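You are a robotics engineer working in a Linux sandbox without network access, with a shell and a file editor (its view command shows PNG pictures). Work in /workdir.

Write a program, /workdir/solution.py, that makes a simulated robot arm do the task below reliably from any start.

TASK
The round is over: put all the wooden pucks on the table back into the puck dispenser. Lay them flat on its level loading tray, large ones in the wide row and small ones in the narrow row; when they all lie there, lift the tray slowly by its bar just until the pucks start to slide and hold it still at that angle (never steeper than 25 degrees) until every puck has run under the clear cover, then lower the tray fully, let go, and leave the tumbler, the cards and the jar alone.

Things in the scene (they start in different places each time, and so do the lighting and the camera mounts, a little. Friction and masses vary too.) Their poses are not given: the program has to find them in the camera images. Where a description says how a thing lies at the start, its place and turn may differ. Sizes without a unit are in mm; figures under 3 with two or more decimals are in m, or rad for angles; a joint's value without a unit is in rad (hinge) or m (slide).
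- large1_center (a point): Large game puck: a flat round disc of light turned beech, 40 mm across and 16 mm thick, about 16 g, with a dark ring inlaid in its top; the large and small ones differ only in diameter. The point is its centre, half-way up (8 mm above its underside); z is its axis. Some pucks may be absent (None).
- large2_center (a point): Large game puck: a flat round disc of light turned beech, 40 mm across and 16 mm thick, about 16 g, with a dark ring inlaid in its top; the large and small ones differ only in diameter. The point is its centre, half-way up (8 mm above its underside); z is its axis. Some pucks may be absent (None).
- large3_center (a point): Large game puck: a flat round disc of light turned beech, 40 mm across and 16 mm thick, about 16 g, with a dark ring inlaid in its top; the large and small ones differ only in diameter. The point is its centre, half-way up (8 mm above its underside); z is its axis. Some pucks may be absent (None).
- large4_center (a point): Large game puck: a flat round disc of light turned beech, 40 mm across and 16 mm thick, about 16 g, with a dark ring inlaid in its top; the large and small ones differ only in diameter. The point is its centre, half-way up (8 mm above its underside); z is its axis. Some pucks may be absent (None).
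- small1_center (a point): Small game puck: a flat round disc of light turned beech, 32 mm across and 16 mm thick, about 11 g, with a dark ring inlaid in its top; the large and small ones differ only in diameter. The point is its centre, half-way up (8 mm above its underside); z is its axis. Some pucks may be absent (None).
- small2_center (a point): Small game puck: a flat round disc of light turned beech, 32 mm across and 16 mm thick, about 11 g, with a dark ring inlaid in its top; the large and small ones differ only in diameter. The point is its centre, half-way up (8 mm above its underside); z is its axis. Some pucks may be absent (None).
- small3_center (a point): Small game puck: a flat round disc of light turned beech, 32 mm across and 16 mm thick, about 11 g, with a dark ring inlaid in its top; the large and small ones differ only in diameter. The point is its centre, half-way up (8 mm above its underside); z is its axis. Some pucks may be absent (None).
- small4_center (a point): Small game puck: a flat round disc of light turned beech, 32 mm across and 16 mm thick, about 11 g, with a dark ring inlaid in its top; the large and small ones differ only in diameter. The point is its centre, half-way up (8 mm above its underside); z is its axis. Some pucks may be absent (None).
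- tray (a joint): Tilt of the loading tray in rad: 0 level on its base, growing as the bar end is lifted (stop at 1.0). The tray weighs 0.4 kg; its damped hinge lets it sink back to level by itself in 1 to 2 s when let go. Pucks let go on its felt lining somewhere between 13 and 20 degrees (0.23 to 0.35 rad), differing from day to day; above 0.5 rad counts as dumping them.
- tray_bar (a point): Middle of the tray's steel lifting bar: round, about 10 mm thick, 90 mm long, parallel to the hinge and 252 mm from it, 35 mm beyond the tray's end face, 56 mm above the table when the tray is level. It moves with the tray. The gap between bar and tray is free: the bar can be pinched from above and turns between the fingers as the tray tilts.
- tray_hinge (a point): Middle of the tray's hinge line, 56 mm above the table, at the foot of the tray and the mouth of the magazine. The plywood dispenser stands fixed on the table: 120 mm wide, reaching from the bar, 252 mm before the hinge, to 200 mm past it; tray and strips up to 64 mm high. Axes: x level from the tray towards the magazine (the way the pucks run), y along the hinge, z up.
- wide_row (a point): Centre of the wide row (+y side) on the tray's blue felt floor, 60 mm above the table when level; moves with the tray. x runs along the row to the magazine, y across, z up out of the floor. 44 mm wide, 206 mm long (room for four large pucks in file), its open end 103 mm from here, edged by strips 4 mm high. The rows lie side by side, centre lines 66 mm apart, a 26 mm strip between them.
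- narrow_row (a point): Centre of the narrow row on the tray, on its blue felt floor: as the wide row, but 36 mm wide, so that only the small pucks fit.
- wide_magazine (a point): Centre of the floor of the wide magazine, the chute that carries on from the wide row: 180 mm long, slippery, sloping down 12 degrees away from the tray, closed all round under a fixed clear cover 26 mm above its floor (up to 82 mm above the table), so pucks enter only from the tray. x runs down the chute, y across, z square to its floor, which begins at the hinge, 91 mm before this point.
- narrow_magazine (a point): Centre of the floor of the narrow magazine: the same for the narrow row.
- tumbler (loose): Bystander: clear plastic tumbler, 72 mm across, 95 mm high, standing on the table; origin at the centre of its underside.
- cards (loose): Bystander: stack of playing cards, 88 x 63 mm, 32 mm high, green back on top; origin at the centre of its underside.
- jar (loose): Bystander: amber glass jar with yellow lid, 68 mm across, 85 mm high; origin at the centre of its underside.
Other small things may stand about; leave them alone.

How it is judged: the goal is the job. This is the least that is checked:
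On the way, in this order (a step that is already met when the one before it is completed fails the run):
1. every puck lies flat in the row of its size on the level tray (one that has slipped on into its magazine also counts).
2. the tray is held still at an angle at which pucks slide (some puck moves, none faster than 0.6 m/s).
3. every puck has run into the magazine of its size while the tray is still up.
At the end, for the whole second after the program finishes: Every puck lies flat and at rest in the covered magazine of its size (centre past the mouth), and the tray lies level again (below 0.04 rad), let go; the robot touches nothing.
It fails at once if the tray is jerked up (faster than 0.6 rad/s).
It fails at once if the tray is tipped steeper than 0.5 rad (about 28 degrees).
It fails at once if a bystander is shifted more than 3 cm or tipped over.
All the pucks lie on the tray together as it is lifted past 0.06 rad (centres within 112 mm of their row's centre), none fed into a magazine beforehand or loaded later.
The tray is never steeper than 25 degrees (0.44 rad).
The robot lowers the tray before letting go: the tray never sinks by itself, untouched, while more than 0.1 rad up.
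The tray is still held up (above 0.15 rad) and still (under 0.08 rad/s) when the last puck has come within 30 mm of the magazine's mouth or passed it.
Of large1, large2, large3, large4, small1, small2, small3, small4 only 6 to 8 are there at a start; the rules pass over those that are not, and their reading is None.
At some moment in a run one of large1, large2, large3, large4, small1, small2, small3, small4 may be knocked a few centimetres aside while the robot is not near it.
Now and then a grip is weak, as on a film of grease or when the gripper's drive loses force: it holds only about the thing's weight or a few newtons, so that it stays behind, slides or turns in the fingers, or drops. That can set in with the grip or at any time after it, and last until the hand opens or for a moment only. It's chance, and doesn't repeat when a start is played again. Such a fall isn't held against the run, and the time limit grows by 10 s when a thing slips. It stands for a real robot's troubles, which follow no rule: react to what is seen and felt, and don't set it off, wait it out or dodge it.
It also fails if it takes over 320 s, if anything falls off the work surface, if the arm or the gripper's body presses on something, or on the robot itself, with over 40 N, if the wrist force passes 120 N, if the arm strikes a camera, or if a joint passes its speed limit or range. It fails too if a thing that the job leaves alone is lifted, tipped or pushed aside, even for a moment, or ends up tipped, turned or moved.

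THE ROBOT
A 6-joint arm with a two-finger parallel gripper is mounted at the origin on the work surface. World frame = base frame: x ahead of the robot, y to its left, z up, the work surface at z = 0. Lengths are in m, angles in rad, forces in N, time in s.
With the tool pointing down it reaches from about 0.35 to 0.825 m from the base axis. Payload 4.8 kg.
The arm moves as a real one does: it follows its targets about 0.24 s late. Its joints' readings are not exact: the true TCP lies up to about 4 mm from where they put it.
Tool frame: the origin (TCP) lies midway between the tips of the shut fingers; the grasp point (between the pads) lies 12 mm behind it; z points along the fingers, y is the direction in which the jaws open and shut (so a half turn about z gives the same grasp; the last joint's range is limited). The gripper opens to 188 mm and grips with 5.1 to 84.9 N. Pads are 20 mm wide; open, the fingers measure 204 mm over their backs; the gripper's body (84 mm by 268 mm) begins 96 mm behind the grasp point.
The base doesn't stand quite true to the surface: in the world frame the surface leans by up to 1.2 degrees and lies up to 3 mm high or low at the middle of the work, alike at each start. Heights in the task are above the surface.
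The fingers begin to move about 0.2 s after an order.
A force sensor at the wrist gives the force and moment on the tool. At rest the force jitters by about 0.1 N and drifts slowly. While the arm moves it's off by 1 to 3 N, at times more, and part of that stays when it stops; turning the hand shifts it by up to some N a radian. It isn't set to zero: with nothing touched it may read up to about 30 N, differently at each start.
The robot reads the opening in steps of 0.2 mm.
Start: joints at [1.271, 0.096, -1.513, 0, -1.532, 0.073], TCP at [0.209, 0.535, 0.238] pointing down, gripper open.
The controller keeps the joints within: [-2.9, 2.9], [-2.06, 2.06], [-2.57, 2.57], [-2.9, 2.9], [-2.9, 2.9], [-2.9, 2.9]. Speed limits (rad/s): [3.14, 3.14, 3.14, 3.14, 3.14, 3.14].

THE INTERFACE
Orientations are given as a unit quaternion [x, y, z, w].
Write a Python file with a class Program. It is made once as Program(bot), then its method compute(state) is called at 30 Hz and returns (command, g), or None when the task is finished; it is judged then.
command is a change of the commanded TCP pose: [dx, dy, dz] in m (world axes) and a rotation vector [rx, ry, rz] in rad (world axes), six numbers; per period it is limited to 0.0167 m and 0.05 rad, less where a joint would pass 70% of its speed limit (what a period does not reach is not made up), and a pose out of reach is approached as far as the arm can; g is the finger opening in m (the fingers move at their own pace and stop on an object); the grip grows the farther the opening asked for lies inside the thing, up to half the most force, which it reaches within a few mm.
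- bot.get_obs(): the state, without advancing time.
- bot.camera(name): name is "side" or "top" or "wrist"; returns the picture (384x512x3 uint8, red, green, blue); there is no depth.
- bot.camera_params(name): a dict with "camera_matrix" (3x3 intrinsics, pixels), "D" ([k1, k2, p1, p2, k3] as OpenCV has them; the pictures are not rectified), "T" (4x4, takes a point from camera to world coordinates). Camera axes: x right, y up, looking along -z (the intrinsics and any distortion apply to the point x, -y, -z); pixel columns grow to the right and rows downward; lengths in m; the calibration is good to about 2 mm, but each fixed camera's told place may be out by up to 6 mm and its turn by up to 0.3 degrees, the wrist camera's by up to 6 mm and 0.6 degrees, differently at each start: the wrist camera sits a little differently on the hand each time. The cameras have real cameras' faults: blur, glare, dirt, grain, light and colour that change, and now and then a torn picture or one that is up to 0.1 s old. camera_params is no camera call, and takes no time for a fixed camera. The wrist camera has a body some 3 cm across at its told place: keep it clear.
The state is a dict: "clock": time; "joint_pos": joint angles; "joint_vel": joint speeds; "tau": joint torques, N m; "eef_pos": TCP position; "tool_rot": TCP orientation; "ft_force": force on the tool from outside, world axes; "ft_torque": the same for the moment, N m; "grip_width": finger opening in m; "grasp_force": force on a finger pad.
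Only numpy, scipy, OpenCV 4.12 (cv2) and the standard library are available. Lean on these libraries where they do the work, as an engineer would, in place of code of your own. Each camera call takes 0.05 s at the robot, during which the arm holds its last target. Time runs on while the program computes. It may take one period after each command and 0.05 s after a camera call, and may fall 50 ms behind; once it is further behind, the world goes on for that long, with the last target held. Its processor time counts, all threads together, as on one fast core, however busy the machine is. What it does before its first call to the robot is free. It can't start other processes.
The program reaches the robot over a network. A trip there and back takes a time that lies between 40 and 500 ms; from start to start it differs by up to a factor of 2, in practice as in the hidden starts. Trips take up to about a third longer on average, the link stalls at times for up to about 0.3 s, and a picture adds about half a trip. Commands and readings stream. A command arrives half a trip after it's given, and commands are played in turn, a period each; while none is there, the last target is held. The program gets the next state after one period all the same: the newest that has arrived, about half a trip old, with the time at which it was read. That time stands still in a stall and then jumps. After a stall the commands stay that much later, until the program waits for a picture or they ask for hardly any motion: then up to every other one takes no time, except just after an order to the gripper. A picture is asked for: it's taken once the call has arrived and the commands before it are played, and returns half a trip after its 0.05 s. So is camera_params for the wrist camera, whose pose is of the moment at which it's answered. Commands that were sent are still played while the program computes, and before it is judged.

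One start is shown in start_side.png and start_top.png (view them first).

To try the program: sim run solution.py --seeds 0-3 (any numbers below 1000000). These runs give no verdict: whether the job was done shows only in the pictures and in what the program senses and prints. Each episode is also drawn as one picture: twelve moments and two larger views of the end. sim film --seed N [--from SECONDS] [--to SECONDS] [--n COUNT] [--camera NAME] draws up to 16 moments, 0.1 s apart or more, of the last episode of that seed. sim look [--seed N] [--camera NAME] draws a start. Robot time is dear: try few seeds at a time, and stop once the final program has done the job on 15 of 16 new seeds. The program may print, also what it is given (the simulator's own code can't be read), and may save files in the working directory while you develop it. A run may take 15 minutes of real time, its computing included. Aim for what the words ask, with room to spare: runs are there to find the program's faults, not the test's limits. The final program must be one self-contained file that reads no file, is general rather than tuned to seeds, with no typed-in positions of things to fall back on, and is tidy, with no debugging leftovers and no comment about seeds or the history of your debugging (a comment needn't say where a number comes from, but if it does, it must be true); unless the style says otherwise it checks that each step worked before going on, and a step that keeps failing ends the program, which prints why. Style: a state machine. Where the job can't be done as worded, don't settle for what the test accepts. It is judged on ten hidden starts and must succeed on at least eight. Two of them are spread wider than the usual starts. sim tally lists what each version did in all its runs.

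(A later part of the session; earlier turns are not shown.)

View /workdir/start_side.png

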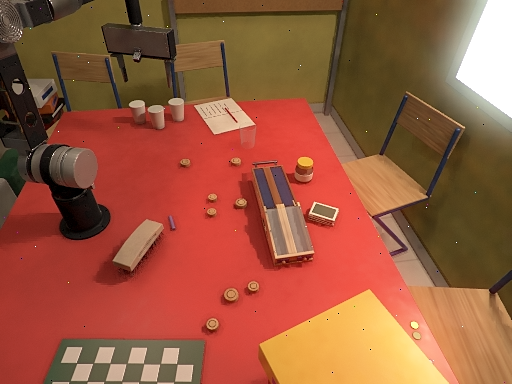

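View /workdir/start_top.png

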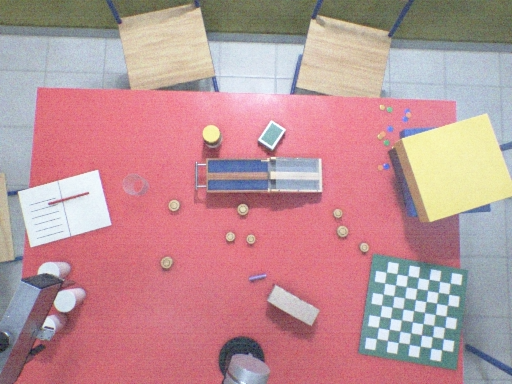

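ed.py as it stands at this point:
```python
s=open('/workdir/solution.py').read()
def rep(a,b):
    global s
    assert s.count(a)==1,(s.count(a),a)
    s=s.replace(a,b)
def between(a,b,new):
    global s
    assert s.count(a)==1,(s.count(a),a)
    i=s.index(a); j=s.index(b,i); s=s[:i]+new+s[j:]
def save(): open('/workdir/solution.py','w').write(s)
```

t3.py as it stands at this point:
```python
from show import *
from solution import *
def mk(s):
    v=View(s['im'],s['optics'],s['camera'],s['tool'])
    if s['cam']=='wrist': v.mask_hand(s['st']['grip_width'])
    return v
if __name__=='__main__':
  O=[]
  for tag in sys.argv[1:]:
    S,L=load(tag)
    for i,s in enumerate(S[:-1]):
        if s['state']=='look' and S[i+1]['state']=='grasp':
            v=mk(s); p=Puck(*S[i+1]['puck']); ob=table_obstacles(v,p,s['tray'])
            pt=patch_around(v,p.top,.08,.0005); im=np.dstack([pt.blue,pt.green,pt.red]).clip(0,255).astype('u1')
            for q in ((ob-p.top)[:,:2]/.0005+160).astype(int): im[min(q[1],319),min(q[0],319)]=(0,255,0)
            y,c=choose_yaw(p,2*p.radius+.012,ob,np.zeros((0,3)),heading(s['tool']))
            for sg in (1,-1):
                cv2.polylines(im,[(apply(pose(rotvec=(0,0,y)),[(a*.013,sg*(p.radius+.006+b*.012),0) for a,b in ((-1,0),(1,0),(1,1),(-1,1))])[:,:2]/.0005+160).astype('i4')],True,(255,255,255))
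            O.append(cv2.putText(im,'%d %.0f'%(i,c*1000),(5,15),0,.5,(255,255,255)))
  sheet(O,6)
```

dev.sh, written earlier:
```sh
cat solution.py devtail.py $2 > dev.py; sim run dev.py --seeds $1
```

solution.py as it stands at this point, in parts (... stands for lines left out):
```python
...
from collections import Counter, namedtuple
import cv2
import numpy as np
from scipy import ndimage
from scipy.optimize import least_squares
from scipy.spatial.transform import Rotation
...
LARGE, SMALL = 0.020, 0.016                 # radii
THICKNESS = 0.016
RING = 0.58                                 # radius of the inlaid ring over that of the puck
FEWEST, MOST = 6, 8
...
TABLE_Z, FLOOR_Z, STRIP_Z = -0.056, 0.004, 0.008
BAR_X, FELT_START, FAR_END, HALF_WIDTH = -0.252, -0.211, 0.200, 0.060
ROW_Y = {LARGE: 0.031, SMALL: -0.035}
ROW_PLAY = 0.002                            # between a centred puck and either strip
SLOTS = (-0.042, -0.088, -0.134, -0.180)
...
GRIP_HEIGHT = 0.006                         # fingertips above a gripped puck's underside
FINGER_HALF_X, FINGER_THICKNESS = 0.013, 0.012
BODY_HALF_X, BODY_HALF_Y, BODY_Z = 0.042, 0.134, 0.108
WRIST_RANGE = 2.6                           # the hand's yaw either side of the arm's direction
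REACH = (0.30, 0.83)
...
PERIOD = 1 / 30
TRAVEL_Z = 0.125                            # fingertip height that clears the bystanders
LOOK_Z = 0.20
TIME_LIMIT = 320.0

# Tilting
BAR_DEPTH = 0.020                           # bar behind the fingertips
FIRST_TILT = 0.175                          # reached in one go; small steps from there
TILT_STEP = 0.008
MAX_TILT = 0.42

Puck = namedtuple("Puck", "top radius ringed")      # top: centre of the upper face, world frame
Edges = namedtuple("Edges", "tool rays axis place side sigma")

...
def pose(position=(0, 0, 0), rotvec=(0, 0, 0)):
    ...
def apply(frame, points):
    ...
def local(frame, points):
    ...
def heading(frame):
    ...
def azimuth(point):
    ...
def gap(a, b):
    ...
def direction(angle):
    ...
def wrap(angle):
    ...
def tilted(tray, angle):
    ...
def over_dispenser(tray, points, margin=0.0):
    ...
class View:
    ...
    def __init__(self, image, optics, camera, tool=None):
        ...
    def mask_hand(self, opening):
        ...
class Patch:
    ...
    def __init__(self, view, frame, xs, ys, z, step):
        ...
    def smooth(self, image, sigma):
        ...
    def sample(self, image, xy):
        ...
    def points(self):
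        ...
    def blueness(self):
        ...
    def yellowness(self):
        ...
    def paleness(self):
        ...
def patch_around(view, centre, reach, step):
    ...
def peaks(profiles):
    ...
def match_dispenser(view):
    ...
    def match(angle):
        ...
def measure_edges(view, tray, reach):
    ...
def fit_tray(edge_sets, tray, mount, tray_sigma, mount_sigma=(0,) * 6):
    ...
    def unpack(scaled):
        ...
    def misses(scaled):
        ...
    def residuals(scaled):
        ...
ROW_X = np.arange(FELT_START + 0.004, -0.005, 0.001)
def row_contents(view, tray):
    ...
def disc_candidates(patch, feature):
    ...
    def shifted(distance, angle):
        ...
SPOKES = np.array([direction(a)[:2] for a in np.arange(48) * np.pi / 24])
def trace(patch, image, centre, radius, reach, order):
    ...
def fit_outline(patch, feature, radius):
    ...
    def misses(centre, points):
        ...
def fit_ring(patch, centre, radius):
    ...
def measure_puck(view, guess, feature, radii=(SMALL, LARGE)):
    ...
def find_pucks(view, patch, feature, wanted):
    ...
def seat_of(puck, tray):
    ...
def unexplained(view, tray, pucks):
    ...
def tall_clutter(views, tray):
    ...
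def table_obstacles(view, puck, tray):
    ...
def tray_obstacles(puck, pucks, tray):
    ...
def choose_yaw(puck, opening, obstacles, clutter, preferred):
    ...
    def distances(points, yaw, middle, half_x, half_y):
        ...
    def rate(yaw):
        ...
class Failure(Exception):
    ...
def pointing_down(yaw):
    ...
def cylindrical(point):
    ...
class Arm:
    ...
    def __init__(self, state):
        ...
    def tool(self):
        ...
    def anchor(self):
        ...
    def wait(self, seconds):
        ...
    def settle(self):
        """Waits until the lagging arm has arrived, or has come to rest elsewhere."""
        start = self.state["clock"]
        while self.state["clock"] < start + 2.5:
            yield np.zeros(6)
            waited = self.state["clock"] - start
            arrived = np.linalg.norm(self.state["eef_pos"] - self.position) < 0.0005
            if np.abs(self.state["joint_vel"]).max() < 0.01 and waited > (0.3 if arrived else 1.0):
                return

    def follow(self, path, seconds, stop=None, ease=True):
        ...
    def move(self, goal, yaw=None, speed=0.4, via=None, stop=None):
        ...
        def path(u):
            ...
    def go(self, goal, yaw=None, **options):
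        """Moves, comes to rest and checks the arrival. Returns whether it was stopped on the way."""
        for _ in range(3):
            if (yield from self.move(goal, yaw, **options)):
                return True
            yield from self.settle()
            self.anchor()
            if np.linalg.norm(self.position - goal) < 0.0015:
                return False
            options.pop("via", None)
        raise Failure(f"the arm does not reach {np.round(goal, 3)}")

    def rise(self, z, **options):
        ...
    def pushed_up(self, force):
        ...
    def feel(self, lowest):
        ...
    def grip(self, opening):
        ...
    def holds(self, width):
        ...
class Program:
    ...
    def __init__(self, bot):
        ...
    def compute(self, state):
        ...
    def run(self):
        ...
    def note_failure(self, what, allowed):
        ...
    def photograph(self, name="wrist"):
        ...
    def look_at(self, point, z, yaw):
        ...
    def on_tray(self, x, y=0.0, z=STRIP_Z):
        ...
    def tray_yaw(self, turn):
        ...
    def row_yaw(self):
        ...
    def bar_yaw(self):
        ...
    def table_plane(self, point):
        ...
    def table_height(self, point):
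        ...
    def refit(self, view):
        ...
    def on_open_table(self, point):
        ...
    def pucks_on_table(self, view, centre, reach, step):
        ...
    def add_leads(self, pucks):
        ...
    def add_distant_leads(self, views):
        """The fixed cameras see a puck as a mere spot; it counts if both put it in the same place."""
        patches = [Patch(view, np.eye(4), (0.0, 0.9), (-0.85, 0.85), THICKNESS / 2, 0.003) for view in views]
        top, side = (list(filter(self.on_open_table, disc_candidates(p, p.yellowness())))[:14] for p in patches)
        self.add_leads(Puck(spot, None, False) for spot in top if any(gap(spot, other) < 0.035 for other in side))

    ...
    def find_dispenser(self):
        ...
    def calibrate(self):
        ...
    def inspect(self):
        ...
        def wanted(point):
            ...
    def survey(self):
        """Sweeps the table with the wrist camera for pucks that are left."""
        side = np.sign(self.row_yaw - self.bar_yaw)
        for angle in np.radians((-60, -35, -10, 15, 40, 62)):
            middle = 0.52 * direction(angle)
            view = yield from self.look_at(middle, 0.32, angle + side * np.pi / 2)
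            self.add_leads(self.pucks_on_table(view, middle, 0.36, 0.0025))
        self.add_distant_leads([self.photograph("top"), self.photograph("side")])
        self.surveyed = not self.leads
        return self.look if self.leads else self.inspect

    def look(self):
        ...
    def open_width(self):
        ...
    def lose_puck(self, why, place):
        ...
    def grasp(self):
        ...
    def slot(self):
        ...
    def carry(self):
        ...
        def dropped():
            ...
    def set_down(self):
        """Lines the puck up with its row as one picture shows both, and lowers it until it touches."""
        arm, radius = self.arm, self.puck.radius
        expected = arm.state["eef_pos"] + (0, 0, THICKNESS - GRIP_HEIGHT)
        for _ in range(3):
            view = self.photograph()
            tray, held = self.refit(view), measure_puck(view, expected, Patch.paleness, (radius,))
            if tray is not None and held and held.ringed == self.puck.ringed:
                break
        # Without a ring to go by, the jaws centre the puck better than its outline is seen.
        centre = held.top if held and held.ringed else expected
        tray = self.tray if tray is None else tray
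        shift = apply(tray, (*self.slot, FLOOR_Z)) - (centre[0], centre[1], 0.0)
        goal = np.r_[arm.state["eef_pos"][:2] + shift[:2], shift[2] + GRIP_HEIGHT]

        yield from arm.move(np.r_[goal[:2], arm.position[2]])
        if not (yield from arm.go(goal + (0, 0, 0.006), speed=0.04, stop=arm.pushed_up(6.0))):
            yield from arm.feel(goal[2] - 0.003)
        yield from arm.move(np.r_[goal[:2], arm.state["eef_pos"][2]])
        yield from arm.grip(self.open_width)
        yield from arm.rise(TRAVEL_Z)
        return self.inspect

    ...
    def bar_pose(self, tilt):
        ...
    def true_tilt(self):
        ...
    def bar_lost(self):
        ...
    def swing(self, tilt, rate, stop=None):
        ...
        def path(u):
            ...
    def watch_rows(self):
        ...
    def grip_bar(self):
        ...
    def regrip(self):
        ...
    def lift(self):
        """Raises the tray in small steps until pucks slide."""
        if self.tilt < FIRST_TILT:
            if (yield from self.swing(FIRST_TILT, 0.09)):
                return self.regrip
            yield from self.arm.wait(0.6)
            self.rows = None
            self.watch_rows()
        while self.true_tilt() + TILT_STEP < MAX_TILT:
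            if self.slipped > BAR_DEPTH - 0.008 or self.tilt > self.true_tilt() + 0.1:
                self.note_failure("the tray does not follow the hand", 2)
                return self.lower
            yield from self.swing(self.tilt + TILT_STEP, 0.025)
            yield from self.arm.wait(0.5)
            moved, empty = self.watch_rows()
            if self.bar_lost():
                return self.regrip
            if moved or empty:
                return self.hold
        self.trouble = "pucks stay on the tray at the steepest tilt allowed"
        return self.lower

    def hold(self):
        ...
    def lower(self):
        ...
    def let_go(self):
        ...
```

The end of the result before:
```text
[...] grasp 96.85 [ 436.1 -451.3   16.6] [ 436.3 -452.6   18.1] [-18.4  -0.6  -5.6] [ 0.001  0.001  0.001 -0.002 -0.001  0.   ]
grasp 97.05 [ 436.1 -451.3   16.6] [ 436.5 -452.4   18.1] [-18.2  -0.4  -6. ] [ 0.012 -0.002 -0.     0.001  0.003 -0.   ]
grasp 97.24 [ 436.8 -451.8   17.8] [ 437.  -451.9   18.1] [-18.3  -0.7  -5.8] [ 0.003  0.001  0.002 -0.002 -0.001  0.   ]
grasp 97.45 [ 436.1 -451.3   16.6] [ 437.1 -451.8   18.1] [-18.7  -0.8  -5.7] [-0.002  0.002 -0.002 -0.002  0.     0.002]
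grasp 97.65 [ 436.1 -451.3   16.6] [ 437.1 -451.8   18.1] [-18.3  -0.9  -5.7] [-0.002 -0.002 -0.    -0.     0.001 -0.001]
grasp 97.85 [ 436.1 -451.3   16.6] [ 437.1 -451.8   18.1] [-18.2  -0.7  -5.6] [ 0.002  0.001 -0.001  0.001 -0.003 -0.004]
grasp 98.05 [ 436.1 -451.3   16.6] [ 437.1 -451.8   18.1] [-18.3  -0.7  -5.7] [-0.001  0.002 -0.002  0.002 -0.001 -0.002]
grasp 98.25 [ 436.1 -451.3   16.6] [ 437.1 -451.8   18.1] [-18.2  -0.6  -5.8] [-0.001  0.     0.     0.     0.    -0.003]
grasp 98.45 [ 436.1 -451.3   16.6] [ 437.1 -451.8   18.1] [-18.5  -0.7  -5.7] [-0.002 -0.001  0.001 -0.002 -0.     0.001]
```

```bash
cd /workdir; python3 - <<'E'
from ed import *
between('''        for _ in range(3):
            if (yield from self.move(goal''','''        raise Failure(f"the arm does''','''        # Joint friction leaves short moves a little unfinished; that is no error of the command.
        tolerance = 0.0012 if np.linalg.norm(goal - self.position) > 0.05 else 0.004
        for _ in range(3):
            if (yield from self.move(goal, yaw, **options)):
                return True
            yield from self.settle()
            if np.linalg.norm(self.state["eef_pos"] - goal) < tolerance:
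                return False
            self.anchor()
            tolerance, options["via"] = 0.004, None
''')
rep("self.position) < 0.0005","self.position) < 0.0007")
between('''        patches = [Patch(view, np.eye(4), (0.0, 0.9)''','''        self.add_leads(Puck(spot''','''        def spots(view):
            patch = Patch(view, np.eye(4), (0.0, 0.9), (-0.85, 0.85), THICKNESS / 2, 0.003)
            redness = patch.red / patch.green
            return [spot for spot in filter(self.on_open_table, disc_candidates(patch, patch.yellowness()))
                    if np.median(patch.sample(redness, spot[:2] + 0.035 * SPOKES[None])) > 1.1][:20]

        top, side = map(spots, views)
''')
rep("FIRST_TILT = 0.175","FIRST_TILT = 0.165")
between('''            yield from self.arm.wait(0.6)
            self.rows = None''','''        while self.true_tilt()''','''            yield from self.arm.wait(0.5)
            self.rows = None
            self.watch_rows()
            yield from self.arm.wait(0.4)
            if any(self.watch_rows()):
                return self.hold
''')
rep("self.surveyed = not self.leads",'self.surveyed = not self.leads or self.arm.state["clock"] > TIME_LIMIT - 120')
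save()
E
grep -m3 -A1 -B1 'hold leads' d/r219485458.txt
cat > t4.py <<'E'
from t3 import *
O=[]
for f in sorted(glob.glob('d/r*.pkl'))[-int(sys.argv[1]):]:
    S,L=pickle.load(open(f,'rb'))
    P=Program(None); P.tray=S[2]['tray']; P.add_distant_leads([mk(S[0]),mk(S[1])])
    for k in (0,1):
        o=S[k]['im'][...,::-1].copy()
        for l in P.leads: cv2.circle(o,tuple(proj(S[k]['optics'],l)[0].astype(int)),10,(255,0,0),1)
        O.append(o[80:350])
sheet(O,4)
E
python3 t4.py 5
```

View /workdir/m.png

```text
174.0   tilt 0.239 true 0.206 slip 5.1 (np.True_, np.False_) [144 142] [202 199] [ -2.1 -18.2  -7.7] shot 50
174.0 hold leads 0 seated 6
174.4   tilt 0.239 true 0.207 slip 5.0 (np.True_, np.False_) [129 128] [202 199] [ -2.  -18.1  -7.7] shot 51
```

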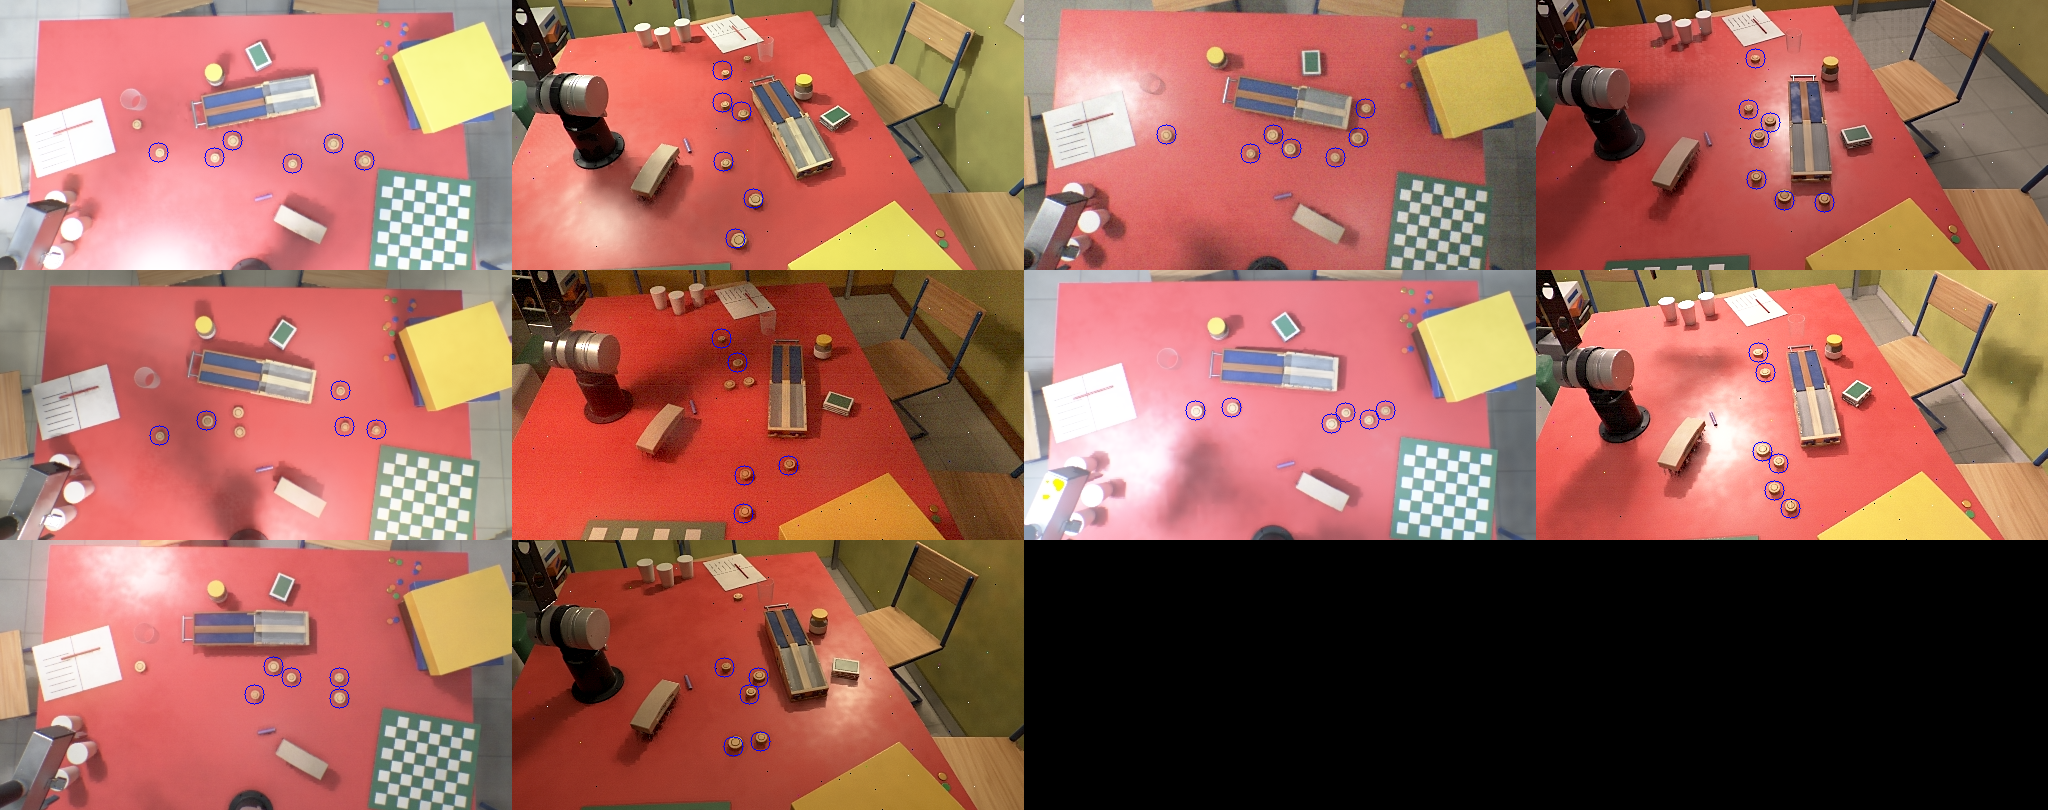

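```bash
cd /workdir; python3 - <<'E'
from ed import *
rep("> 1.1][:20]","> 1.1][:30]")
rep("gap(spot, other) < 0.035","gap(spot, other) < 0.05")
save()
E
cat > summ.py <<'E'
import sys,re,glob,os,numpy as np
for f in sorted(glob.glob('d/r*.txt'),key=os.path.getmtime)[-int(sys.argv[1]):]:
    t=open(f).read(); L=t.split('\n')
    dy=[float(x) for x in re.findall(r'dy (\S+)',t)] or [0]
    fe=[float(x) for x in re.findall(r'feel ([\d.]+)',t) if float(x)<8]
    h=[L[i-1].split()[:7] for i,l in enumerate(L) if ' hold leads' in l]
    print(f,'end',L[-2].split()[0],'dy %.1f %.1f'%(min(dy),max(dy)),'feel',min(fe,default=0),max(fe,default=0),'noring',t.count('False x')+t.count('), False)'),'closeNone',t.count('close None'),'refitNone',t.count('refit None'),'feelNone',t.count('feel None'),'surveys',t.count(' survey '),'looks',t.count(' look '),'insp',t.count(' inspect '),t.count('refit'),'minclear',min(re.findall(r'yaw \[ ?\S+ +(\S+?) *\]',t),default=0),[(x[0],x[4],x[6]) for x in h],re.findall('FAIL (.*)',t))
E
sh dev.sh 9-14; python3 summ.py 6
```

```text
seed 9: ran (216.22 s, 1.18 s of it while the program computed)
  peaks (forces smoothed over 0.04 s; joint_speed as a share of its limit): {'wrist_N': 22.96, 'joint_speed': 0.5}
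  printed:
    55.9 s: a puck lies badly on the tray
    Done: the pucks are in the dispenser.
    tag 219852181 loaded [0.016, 0.016, 0.016, 0.016, 0.02, 0.02, 0.02, 0.02] tilt 0.245
seed 10: ran (192.57 s, 1.93 s of it while the program computed)
  peaks (forces smoothed over 0.04 s; joint_speed as a share of its limit): {'wrist_N': 21.18, 'joint_speed': 0.5}
  printed:
    123.3 s: the puck slipped from the fingers
    Done: the pucks are in the dispenser.
    tag 219823780 loaded [0.016, 0.016, 0.016, 0.016, 0.02, 0.02, 0.02] tilt 0.229
seed 11: ran (201.08 s, 2.59 s of it while the program computed)
  peaks (forces smoothed over 0.04 s; joint_speed as a share of its limit): {'wrist_N': 17.22, 'joint_speed': 0.48}
  printed:
    Done: the pucks are in the dispenser.
    tag 219831779 loaded [0.016, 0.016, 0.016, 0.02, 0.02, 0.02, 0.02] tilt 0.205
seed 12: ran (182.39 s, 1.39 s of it while the program computed)
  peaks (forces smoothed over 0.04 s; joint_speed as a share of its limit): {'wrist_N': 13.98, 'joint_speed': 0.47}
  printed:
    Done: the pucks are in the dispenser.
    tag 219814343 loaded [0.016, 0.016, 0.016, 0.016, 0.02, 0.02, 0.02, 0.02] tilt 0.213
seed 13: ran (190.47 s, 1.57 s of it while the program computed)
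  peaks (forces smoothed over 0.04 s; joint_speed as a share of its limit): {'wrist_N': 24.99, 'joint_speed': 0.5}
  printed:
    Done: the pucks are in the dispenser.
    tag 220041257 loaded [0.016, 0.016, 0.016, 0.02, 0.02, 0.02, 0.02] tilt 0.229
seed 14: ran (205.75 s, 1.51 s of it while the program computed)
  peaks (forces smoothed over 0.04 s; joint_speed as a share of its limit): {'wrist_N': 19.72, 'joint_speed': 0.48}
  printed:
    66.0 s: a puck lies badly on the tray
    76.5 s: a puck lies badly on the tray
    Done: the pucks are in the dispenser.
    tag 220077770 loaded [0.016, 0.016, 0.016, 0.016, 0.02, 0.02, 0.02, 0.02] tilt 0.253
seed 9 drawn, picture: /workdir/pics/film_13_9.png
seed 10 drawn, picture: /workdir/pics/film_13_10.png
seed 11 drawn, picture: /workdir/pics/film_13_11.png
seed 12 drawn, picture: /workdir/pics/film_13_12.png
seed 13 drawn, picture: /workdir/pics/film_13_13.png
seed 14 drawn, picture: /workdir/pics/film_13_14.png
6 run
d/r219814343.txt end 180.8 dy 0.1 0.3 feel 1.11 3.55 noring 0 closeNone 0 refitNone 0 feelNone 0 surveys 0 looks 9 insp 9 19 minclear 0.025 [('169.2', '0.172', '4.1')] []
d/r219823780.txt end 190.9 dy -1.2 0.3 feel 0.93 3.97 noring 0 closeNone 0 refitNone 0 feelNone 0 surveys 1 looks 9 insp 10 19 minclear 0.016 [('179.6', '0.200', '2.4')] ['the puck slipped from the fingers']
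d/r219831779.txt end 199.5 dy -0.0 0.4 feel 1.01 7.73 noring 0 closeNone 0 refitNone 0 feelNone 0 surveys 2 looks 7 insp 9 18 minclear 0.022 [('188.2', '0.173', '3.7')] []
d/r219852181.txt end 214.7 dy -1.8 0.3 feel 2.68 7.65 noring 0 closeNone 0 refitNone 0 feelNone 0 surveys 0 looks 8 insp 10 21 minclear 0.025 [('202.9', '0.227', '0.0')] ['a puck lies badly on the tray']
d/r220041257.txt end 188.9 dy -0.1 0.3 feel 1.38 3.91 noring 0 closeNone 0 refitNone 0 feelNone 0 surveys 1 looks 8 insp 9 18 minclear 0.013 [('177.6', '0.195', '3.9')] []
d/r220077770.txt end 204.2 dy -1.9 1.1 feel 1.01 3.64 noring 0 closeNone 0 refitNone 0 feelNone 0 surveys 0 looks 8 insp 11 23 minclear 0.014 [('192.9', '0.223', '3.7')] ['a puck lies badly on the tray', 'a puck lies badly on the tray']
```

```bash
cd /workdir; awk '$1>35 && $1<75' d/r219852181.txt; echo; awk '$1>50 && $1<90' d/r220077770.txt; echo;  awk '$1>115 && $1<142' d/r219823780.txt | grep -v ' seat '; echo; grep -e feel -e Puck -e '\] \[' d/r219831779.txt | grep -v tilt;  grep tilt d/r219831779.txt; grep -e feel -e Puck d/r219852181.txt
```

```text
35.8 inspect leads 5 seated 0
37.2   refit [-0.02  0.   -0.  ] shot 10
37.2     seat 0.016 True x -41.8 dy 0.19 z 20.0 True
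37.2 look leads 5 seated 1
39.6   yaw [1.415 0.025] pref 1.68 907
39.6 grasp leads 4 seated 1
41.9   close (array([ 0.29, -0.21, 18.53]), True)
44.8   feel 10.61
46.4   yaw 1.42 Puck(top=array([0.4298, 0.2628, 0.0168]), radius=0.02, ringed=True) w 0.038824000000000004 z 0.005887665212137454 [np.float64(-0.4), np.float64(-1.8)]
46.4 carry leads 4 seated 1
50.2 set_down leads 4 seated 1
50.4   refit [-0.    0.06  0.  ] shot 13
50.4   close (array([ -0.03,  -0.12, -10.08]), True)
53.2   feel 4.05
54.4 inspect leads 4 seated 1
55.9   refit [-0.03  0.08 -0.  ] shot 14
55.9     seat 0.02 True x -41.5 dy 0.11 z 20.0 True
55.9     seat 0.016 True x -70.8 dy -1.77 z 20.0 False
55.9 FAIL a puck lies badly on the tray
55.9   yaw [2.114 0.025] pref 1.68 78
55.9 grasp leads 4 seated 1
58.1   close (array([-0.08,  0.1 , 18.55]), True)
60.1   yaw 2.11 Puck(top=array([0.5979, 0.0203, 0.0793]), radius=0.016, ringed=True) w 0.030806 z 0.06978693296390857 [np.float64(-0.4), np.float64(-1.8)]
60.1 carry leads 4 seated 1
62.3 set_down leads 4 seated 1
62.5   refit [-0.    0.13 -0.  ] shot 16
62.5   close (array([  1.24,  -0.28, -10.11]), True)
64.8   feel 6.52
66.0 inspect leads 4 seated 1
67.6   refit [-0.02  0.03 -0.  ] shot 17
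67.6     seat 0.02 True x -41.5 dy 0.14 z 20.0 True
67.6     seat 0.016 True x -40.7 dy 0.25 z 20.0 True
67.6 look leads 4 seated 2
69.8   yaw [1.708 0.025] pref 1.68 0
69.8 grasp leads 5 seated 2
72.0   close (array([-0.43, -0.11, 18.56]), True)
74.0   yaw 1.71 Puck(top=array([0.3804, 0.205 , 0.0162]), radius=0.02, ringed=True) w 0.038824000000000004 z 0.0067430811938196875 [np.float64(-0.4), np.float64(-1.8)]
74.0 carry leads 5 seated 2

51.2   refit [-0.09  0.04 -0.  ] shot 14
51.2     seat 0.016 True x -42.0 dy -0.31 z 20.0 True
51.2     seat 0.02 True x -41.6 dy -0.32 z 20.0 True
51.2 look leads 6 seated 2
53.1   yaw [1.683 0.025] pref 1.71 778
53.1 grasp leads 5 seated 2
55.2   close (array([-0.11,  0.15, 18.03]), True)
57.5   feel 13.09
59.3   yaw 1.68 Puck(top=array([ 0.4714, -0.1511,  0.0203]), radius=0.016, ringed=True) w 0.030806 z 0.011329422811491234 [np.float64(-0.5), np.float64(-0.7), np.float64(0.4)]
59.3 carry leads 5 seated 2
62.4 set_down leads 5 seated 2
62.6   refit [ 0.14 -0.07  0.  ] shot 17
62.6   close (array([  0.09,   0.12, -10.41]), True)
64.5 inspect leads 5 seated 2
66.0   refit [0.25 0.03 0.  ] shot 18
66.0     seat 0.02 True x -41.8 dy -0.33 z 20.0 True
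66.0     seat 0.016 True x -98.7 dy 1.10 z 20.0 False
66.0     seat 0.016 True x -63.9 dy -1.94 z 20.0 False
66.0 FAIL a puck lies badly on the tray
66.0   yaw [1.6   0.014] pref 1.71 126
66.0 grasp leads 5 seated 1
67.9   close (array([-0.26,  0.35, 18.12]), True)
69.7   yaw 1.60 Puck(top=array([ 0.5762, -0.027 ,  0.0797]), radius=0.016, ringed=True) w 0.030806 z 0.06975179885954753 [np.float64(-0.5), np.float64(-0.7), np.float64(0.4)]
69.7 carry leads 5 seated 1
71.3 set_down leads 5 seated 1
71.5   refit [ 0.    0.03 -0.  ] shot 20
71.5   close (array([ -0.28,   0.09, -10.4 ]), True)
73.8   feel 3.07
75.0 inspect leads 5 seated 1
76.5   refit [0.18 0.04 0.  ] shot 21
76.5     seat 0.016 True x -95.2 dy -1.10 z 20.0 False
76.5     seat 0.016 True x -42.2 dy -0.29 z 20.0 True
76.5     seat 0.02 True x -41.8 dy -0.30 z 20.0 True
76.5 FAIL a puck lies badly on the tray
76.5   yaw [1.741 0.025] pref 1.71 126
76.5 grasp leads 5 seated 2
78.4   close (array([ 0.07,  0.32, 18.1 ]), True)
80.3   yaw 1.74 Puck(top=array([0.5726, 0.0041, 0.0794]), radius=0.016, ringed=True) w 0.03165 z 0.06944041244787828 [np.float64(-0.5), np.float64(-0.7), np.float64(0.4)]
80.3 carry leads 5 seated 2
82.0 set_down leads 5 seated 2
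82.2   refit [0.15 0.   0.  ] shot 23
82.2   close (array([  0.74,   0.03, -10.45]), True)
84.7   feel 1.01
86.0 inspect leads 5 seated 2
87.5   refit [-0.19  0.02  0.  ] shot 24
87.5     seat 0.016 True x -86.6 dy 0.45 z 20.0 True
87.5     seat 0.016 True x -41.7 dy -0.27 z 20.0 True
87.5     seat 0.02 True x -41.4 dy -0.26 z 20.0 True
87.5 look leads 5 seated 3
89.5   yaw [1.755 0.025] pref 1.71 0
89.5 grasp leads 4 seated 3

116.4   refit [ 0.13 -0.03 -0.  ] shot 31
116.4 look leads 1 seated 6
119.0   yaw [1.505 0.025] pref 1.43 0
119.0 grasp leads 0 seated 6
121.0   close (array([ 0.02,  0.07, 18.18]), True)
122.8   yaw 1.50 Puck(top=array([ 0.4948, -0.3857,  0.0256]), radius=0.02, ringed=True) w 0.039035 z 0.015642230026349582 [np.float64(-2.0), np.float64(-1.1), np.float64(-3.0), np.float64(1.0)]
122.8 carry leads 0 seated 6
123.3 FAIL the puck slipped from the fingers
123.6 inspect leads 1 seated 6
125.8   refit [1.59 0.16 0.  ] shot 34
125.8 look leads 1 seated 6
128.3   yaw [1.415 0.025] pref 1.43 13
128.3 grasp leads 0 seated 6
130.3   close (array([-0.19, -0.04, 18.1 ]), True)
132.1   yaw 1.41 Puck(top=array([ 0.4883, -0.383 ,  0.0256]), radius=0.02, ringed=True) w 0.038824000000000004 z 0.01567269688731534 [np.float64(-2.0), np.float64(-1.1), np.float64(-3.0), np.float64(1.0)]
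132.1 carry leads 0 seated 6
137.3 set_down leads 0 seated 6
137.5   refit [ 0.36 -0.02 -0.  ] shot 37
137.5   close (array([ -0.03,  -0.18, -10.37]), True)
139.7   feel 3.85
140.9 inspect leads 0 seated 6

16.2   feel 16.5
16.6 [ 0.6511 -0.1038  0.0605] [0.0117 0.0054 0.9999] [ 0.0861 -0.0106 -0.2052]
40.1   feel 9.88
41.9   yaw 1.38 Puck(top=array([ 0.5157, -0.0046,  0.0216]), radius=0.02, ringed=True) w 0.038824000000000004 z 0.009393510715798836 [np.float64(-2.1)]
47.8   feel 4.12
56.2   yaw 1.38 Puck(top=array([0.5428, 0.0927, 0.0186]), radius=0.016, ringed=True) w 0.030806 z 0.00862759664165342 [np.float64(-2.1)]
61.5   feel 1.01
70.5   feel 13.7
72.3   yaw 1.39 Puck(top=array([ 0.509 , -0.1805,  0.0205]), radius=0.02, ringed=True) w 0.038824000000000004 z 0.012152091439836915 [np.float64(-2.1), np.float64(-0.4)]
78.6   feel 3.92
87.8   yaw 1.40 Puck(top=array([ 0.4027, -0.178 ,  0.0234]), radius=0.02, ringed=True) w 0.038824000000000004 z 0.013383983411449326 [np.float64(-2.1), np.float64(-0.4)]
94.5   feel 5.26
104.3   feel 13.95
106.2   yaw 1.86 Puck(top=array([ 0.5328, -0.341 ,  0.0227]), radius=0.016, ringed=True) w 0.030806 z 0.014626123339593386 [np.float64(-2.1), np.float64(-0.4), np.float64(1.5)]
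113.2   feel 2.63
122.7   yaw 1.75 Puck(top=array([ 0.5814, -0.39  ,  0.0244]), radius=0.016, ringed=True) w 0.031017 z 0.014408952204155948 [np.float64(-2.1), np.float64(-0.4), np.float64(1.5)]
130.4   feel 1.12
141.2   feel 7.73
143.0   yaw 1.42 Puck(top=array([0.4429, 0.3918, 0.0182]), radius=0.02, ringed=True) w 0.038824000000000004 z 0.003795579059029294 [np.float64(-2.1), np.float64(-0.4), np.float64(1.5), np.float64(-6.4)]
149.7   feel 3.1
181.5   tilt 0.165 true 0.152 slip 3.4 (False, np.False_) [193 143] [202 202] [-12.6  14.5 -12. ] shot 53
182.1   tilt 0.165 true 0.152 slip 3.3 (np.False_, np.False_) [193 143] [202 202] [-12.3  14.4 -12.2] shot 54
183.3   tilt 0.173 true 0.159 slip 3.5 (np.False_, np.False_) [193 143] [202 202] [-12.7  14.9 -12.1] shot 55
184.5   tilt 0.181 true 0.163 slip 3.4 (np.False_, np.False_) [193 143] [202 202] [-12.2  14.6 -11.8] shot 56
185.8   tilt 0.189 true 0.166 slip 3.4 (np.False_, np.False_) [193 143] [202 202] [-11.2  14.1 -12.2] shot 57
187.0   tilt 0.197 true 0.169 slip 3.8 (np.False_, np.False_) [193 143] [202 202] [-11.1  14.4 -12. ] shot 58
188.2   tilt 0.205 true 0.173 slip 3.7 (np.True_, np.False_) [171 122] [202 202] [-10.3  14.5 -12.1] shot 59
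188.6   tilt 0.205 true 0.173 slip 3.7 (np.True_, np.False_) [151 104] [202 202] [-10.5  14.6 -11.7] shot 60
189.0   tilt 0.205 true 0.176 slip 3.2 (np.True_, np.False_) [124  75] [202 202] [-10.9  16.2 -10.1] shot 61
189.4   tilt 0.205 true 0.177 slip 3.2 (np.True_, np.False_) [94 45] [202 202] [-11.1  16.4  -9.8] shot 62
189.8   tilt 0.205 true 0.177 slip 3.3 (np.True_, np.False_) [41  0] [202 202] [-11.1  16.4  -9.8] shot 63
190.3   tilt 0.205 true 0.176 slip 3.3 (np.True_, np.True_) [0 0] [202 202] [-11.1  16.5  -9.6] shot 64
190.9   tilt 0.205 true 0.176 slip 3.4 (np.False_, np.True_) [0 0] [202 202] [-11.2  16.4  -9.9] shot 65
191.3   tilt 0.205 true 0.176 slip 3.3 (np.False_, np.True_) [0 0] [202 202] [-11.2  16.3  -9.8] shot 66
191.7   tilt 0.205 true 0.176 slip 3.4 (np.False_, np.True_) [0 0] [202 202] [-11.   16.2  -9.9] shot 67
17.3   feel 11.72
26.9   feel 11.61
28.7   yaw 1.70 Puck(top=array([ 0.4759, -0.0985,  0.0209]), radius=0.016, ringed=True) w 0.030806 z 0.011075845387426186 [np.float64(-0.4)]
34.5   feel 3.63
44.8   feel 10.61
46.4   yaw 1.42 Puck(top=array([0.4298, 0.2628, 0.0168]), radius=0.02, ringed=True) w 0.038824000000000004 z 0.005887665212137454 [np.float64(-0.4), np.float64(-1.8)]
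53.2   feel 4.05
60.1   yaw 2.11 Puck(top=array([0.5979, 0.0203, 0.0793]), radius=0.016, ringed=True) w 0.030806 z 0.06978693296390857 [np.float64(-0.4), np.float64(-1.8)]
64.8   feel 6.52
74.0   yaw 1.71 Puck(top=array([0.3804, 0.205 , 0.0162]), radius=0.02, ringed=True) w 0.038824000000000004 z 0.0067430811938196875 [np.float64(-0.4), np.float64(-1.8)]
79.9   feel 7.65
90.7   feel 12.95
92.4   yaw 0.29 Puck(top=array([0.5138, 0.1543, 0.0163]), radius=0.016, ringed=True) w 0.030806 z 0.007685053393242323 [np.float64(-0.4), np.float64(-1.8), np.float64(-0.8)]
98.9   feel 3.6
108.5   feel 11.55
110.1   yaw 1.65 Puck(top=array([0.4277, 0.0397, 0.0188]), radius=0.016, ringed=True) w 0.030806 z 0.00883390095597041 [np.float64(-0.4), np.float64(-1.8), np.float64(-0.8), np.float64(-1.3)]
115.5   feel 3.14
125.9   feel 12.34
127.6   yaw 1.71 Puck(top=array([ 0.3852, -0.2818,  0.0229]), radius=0.02, ringed=True) w 0.038824000000000004 z 0.013667951790035084 [np.float64(-0.4), np.float64(-1.8), np.float64(-0.8), np.float64(-1.3), np.float64(-0.0)]
135.9   feel 3.56
146.4   yaw 1.59 Puck(top=array([ 0.4087, -0.3832,  0.0242]), radius=0.02, ringed=True) w 0.039035 z 0.01477550665147276 [np.float64(-0.4), np.float64(-1.8), np.float64(-0.8), np.float64(-1.3), np.float64(-0.0)]
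155.4   feel 2.68
166.5   feel 14.13
168.6   yaw 1.83 Puck(top=array([ 0.5078, -0.4946,  0.0251]), radius=0.016, ringed=True) w 0.030806 z 0.01764422462979269 [np.float64(-0.4), np.float64(-1.8), np.float64(-0.8), np.float64(-1.3), np.float64(-0.0), np.float64(2.1)]
177.9   feel 2.91
```

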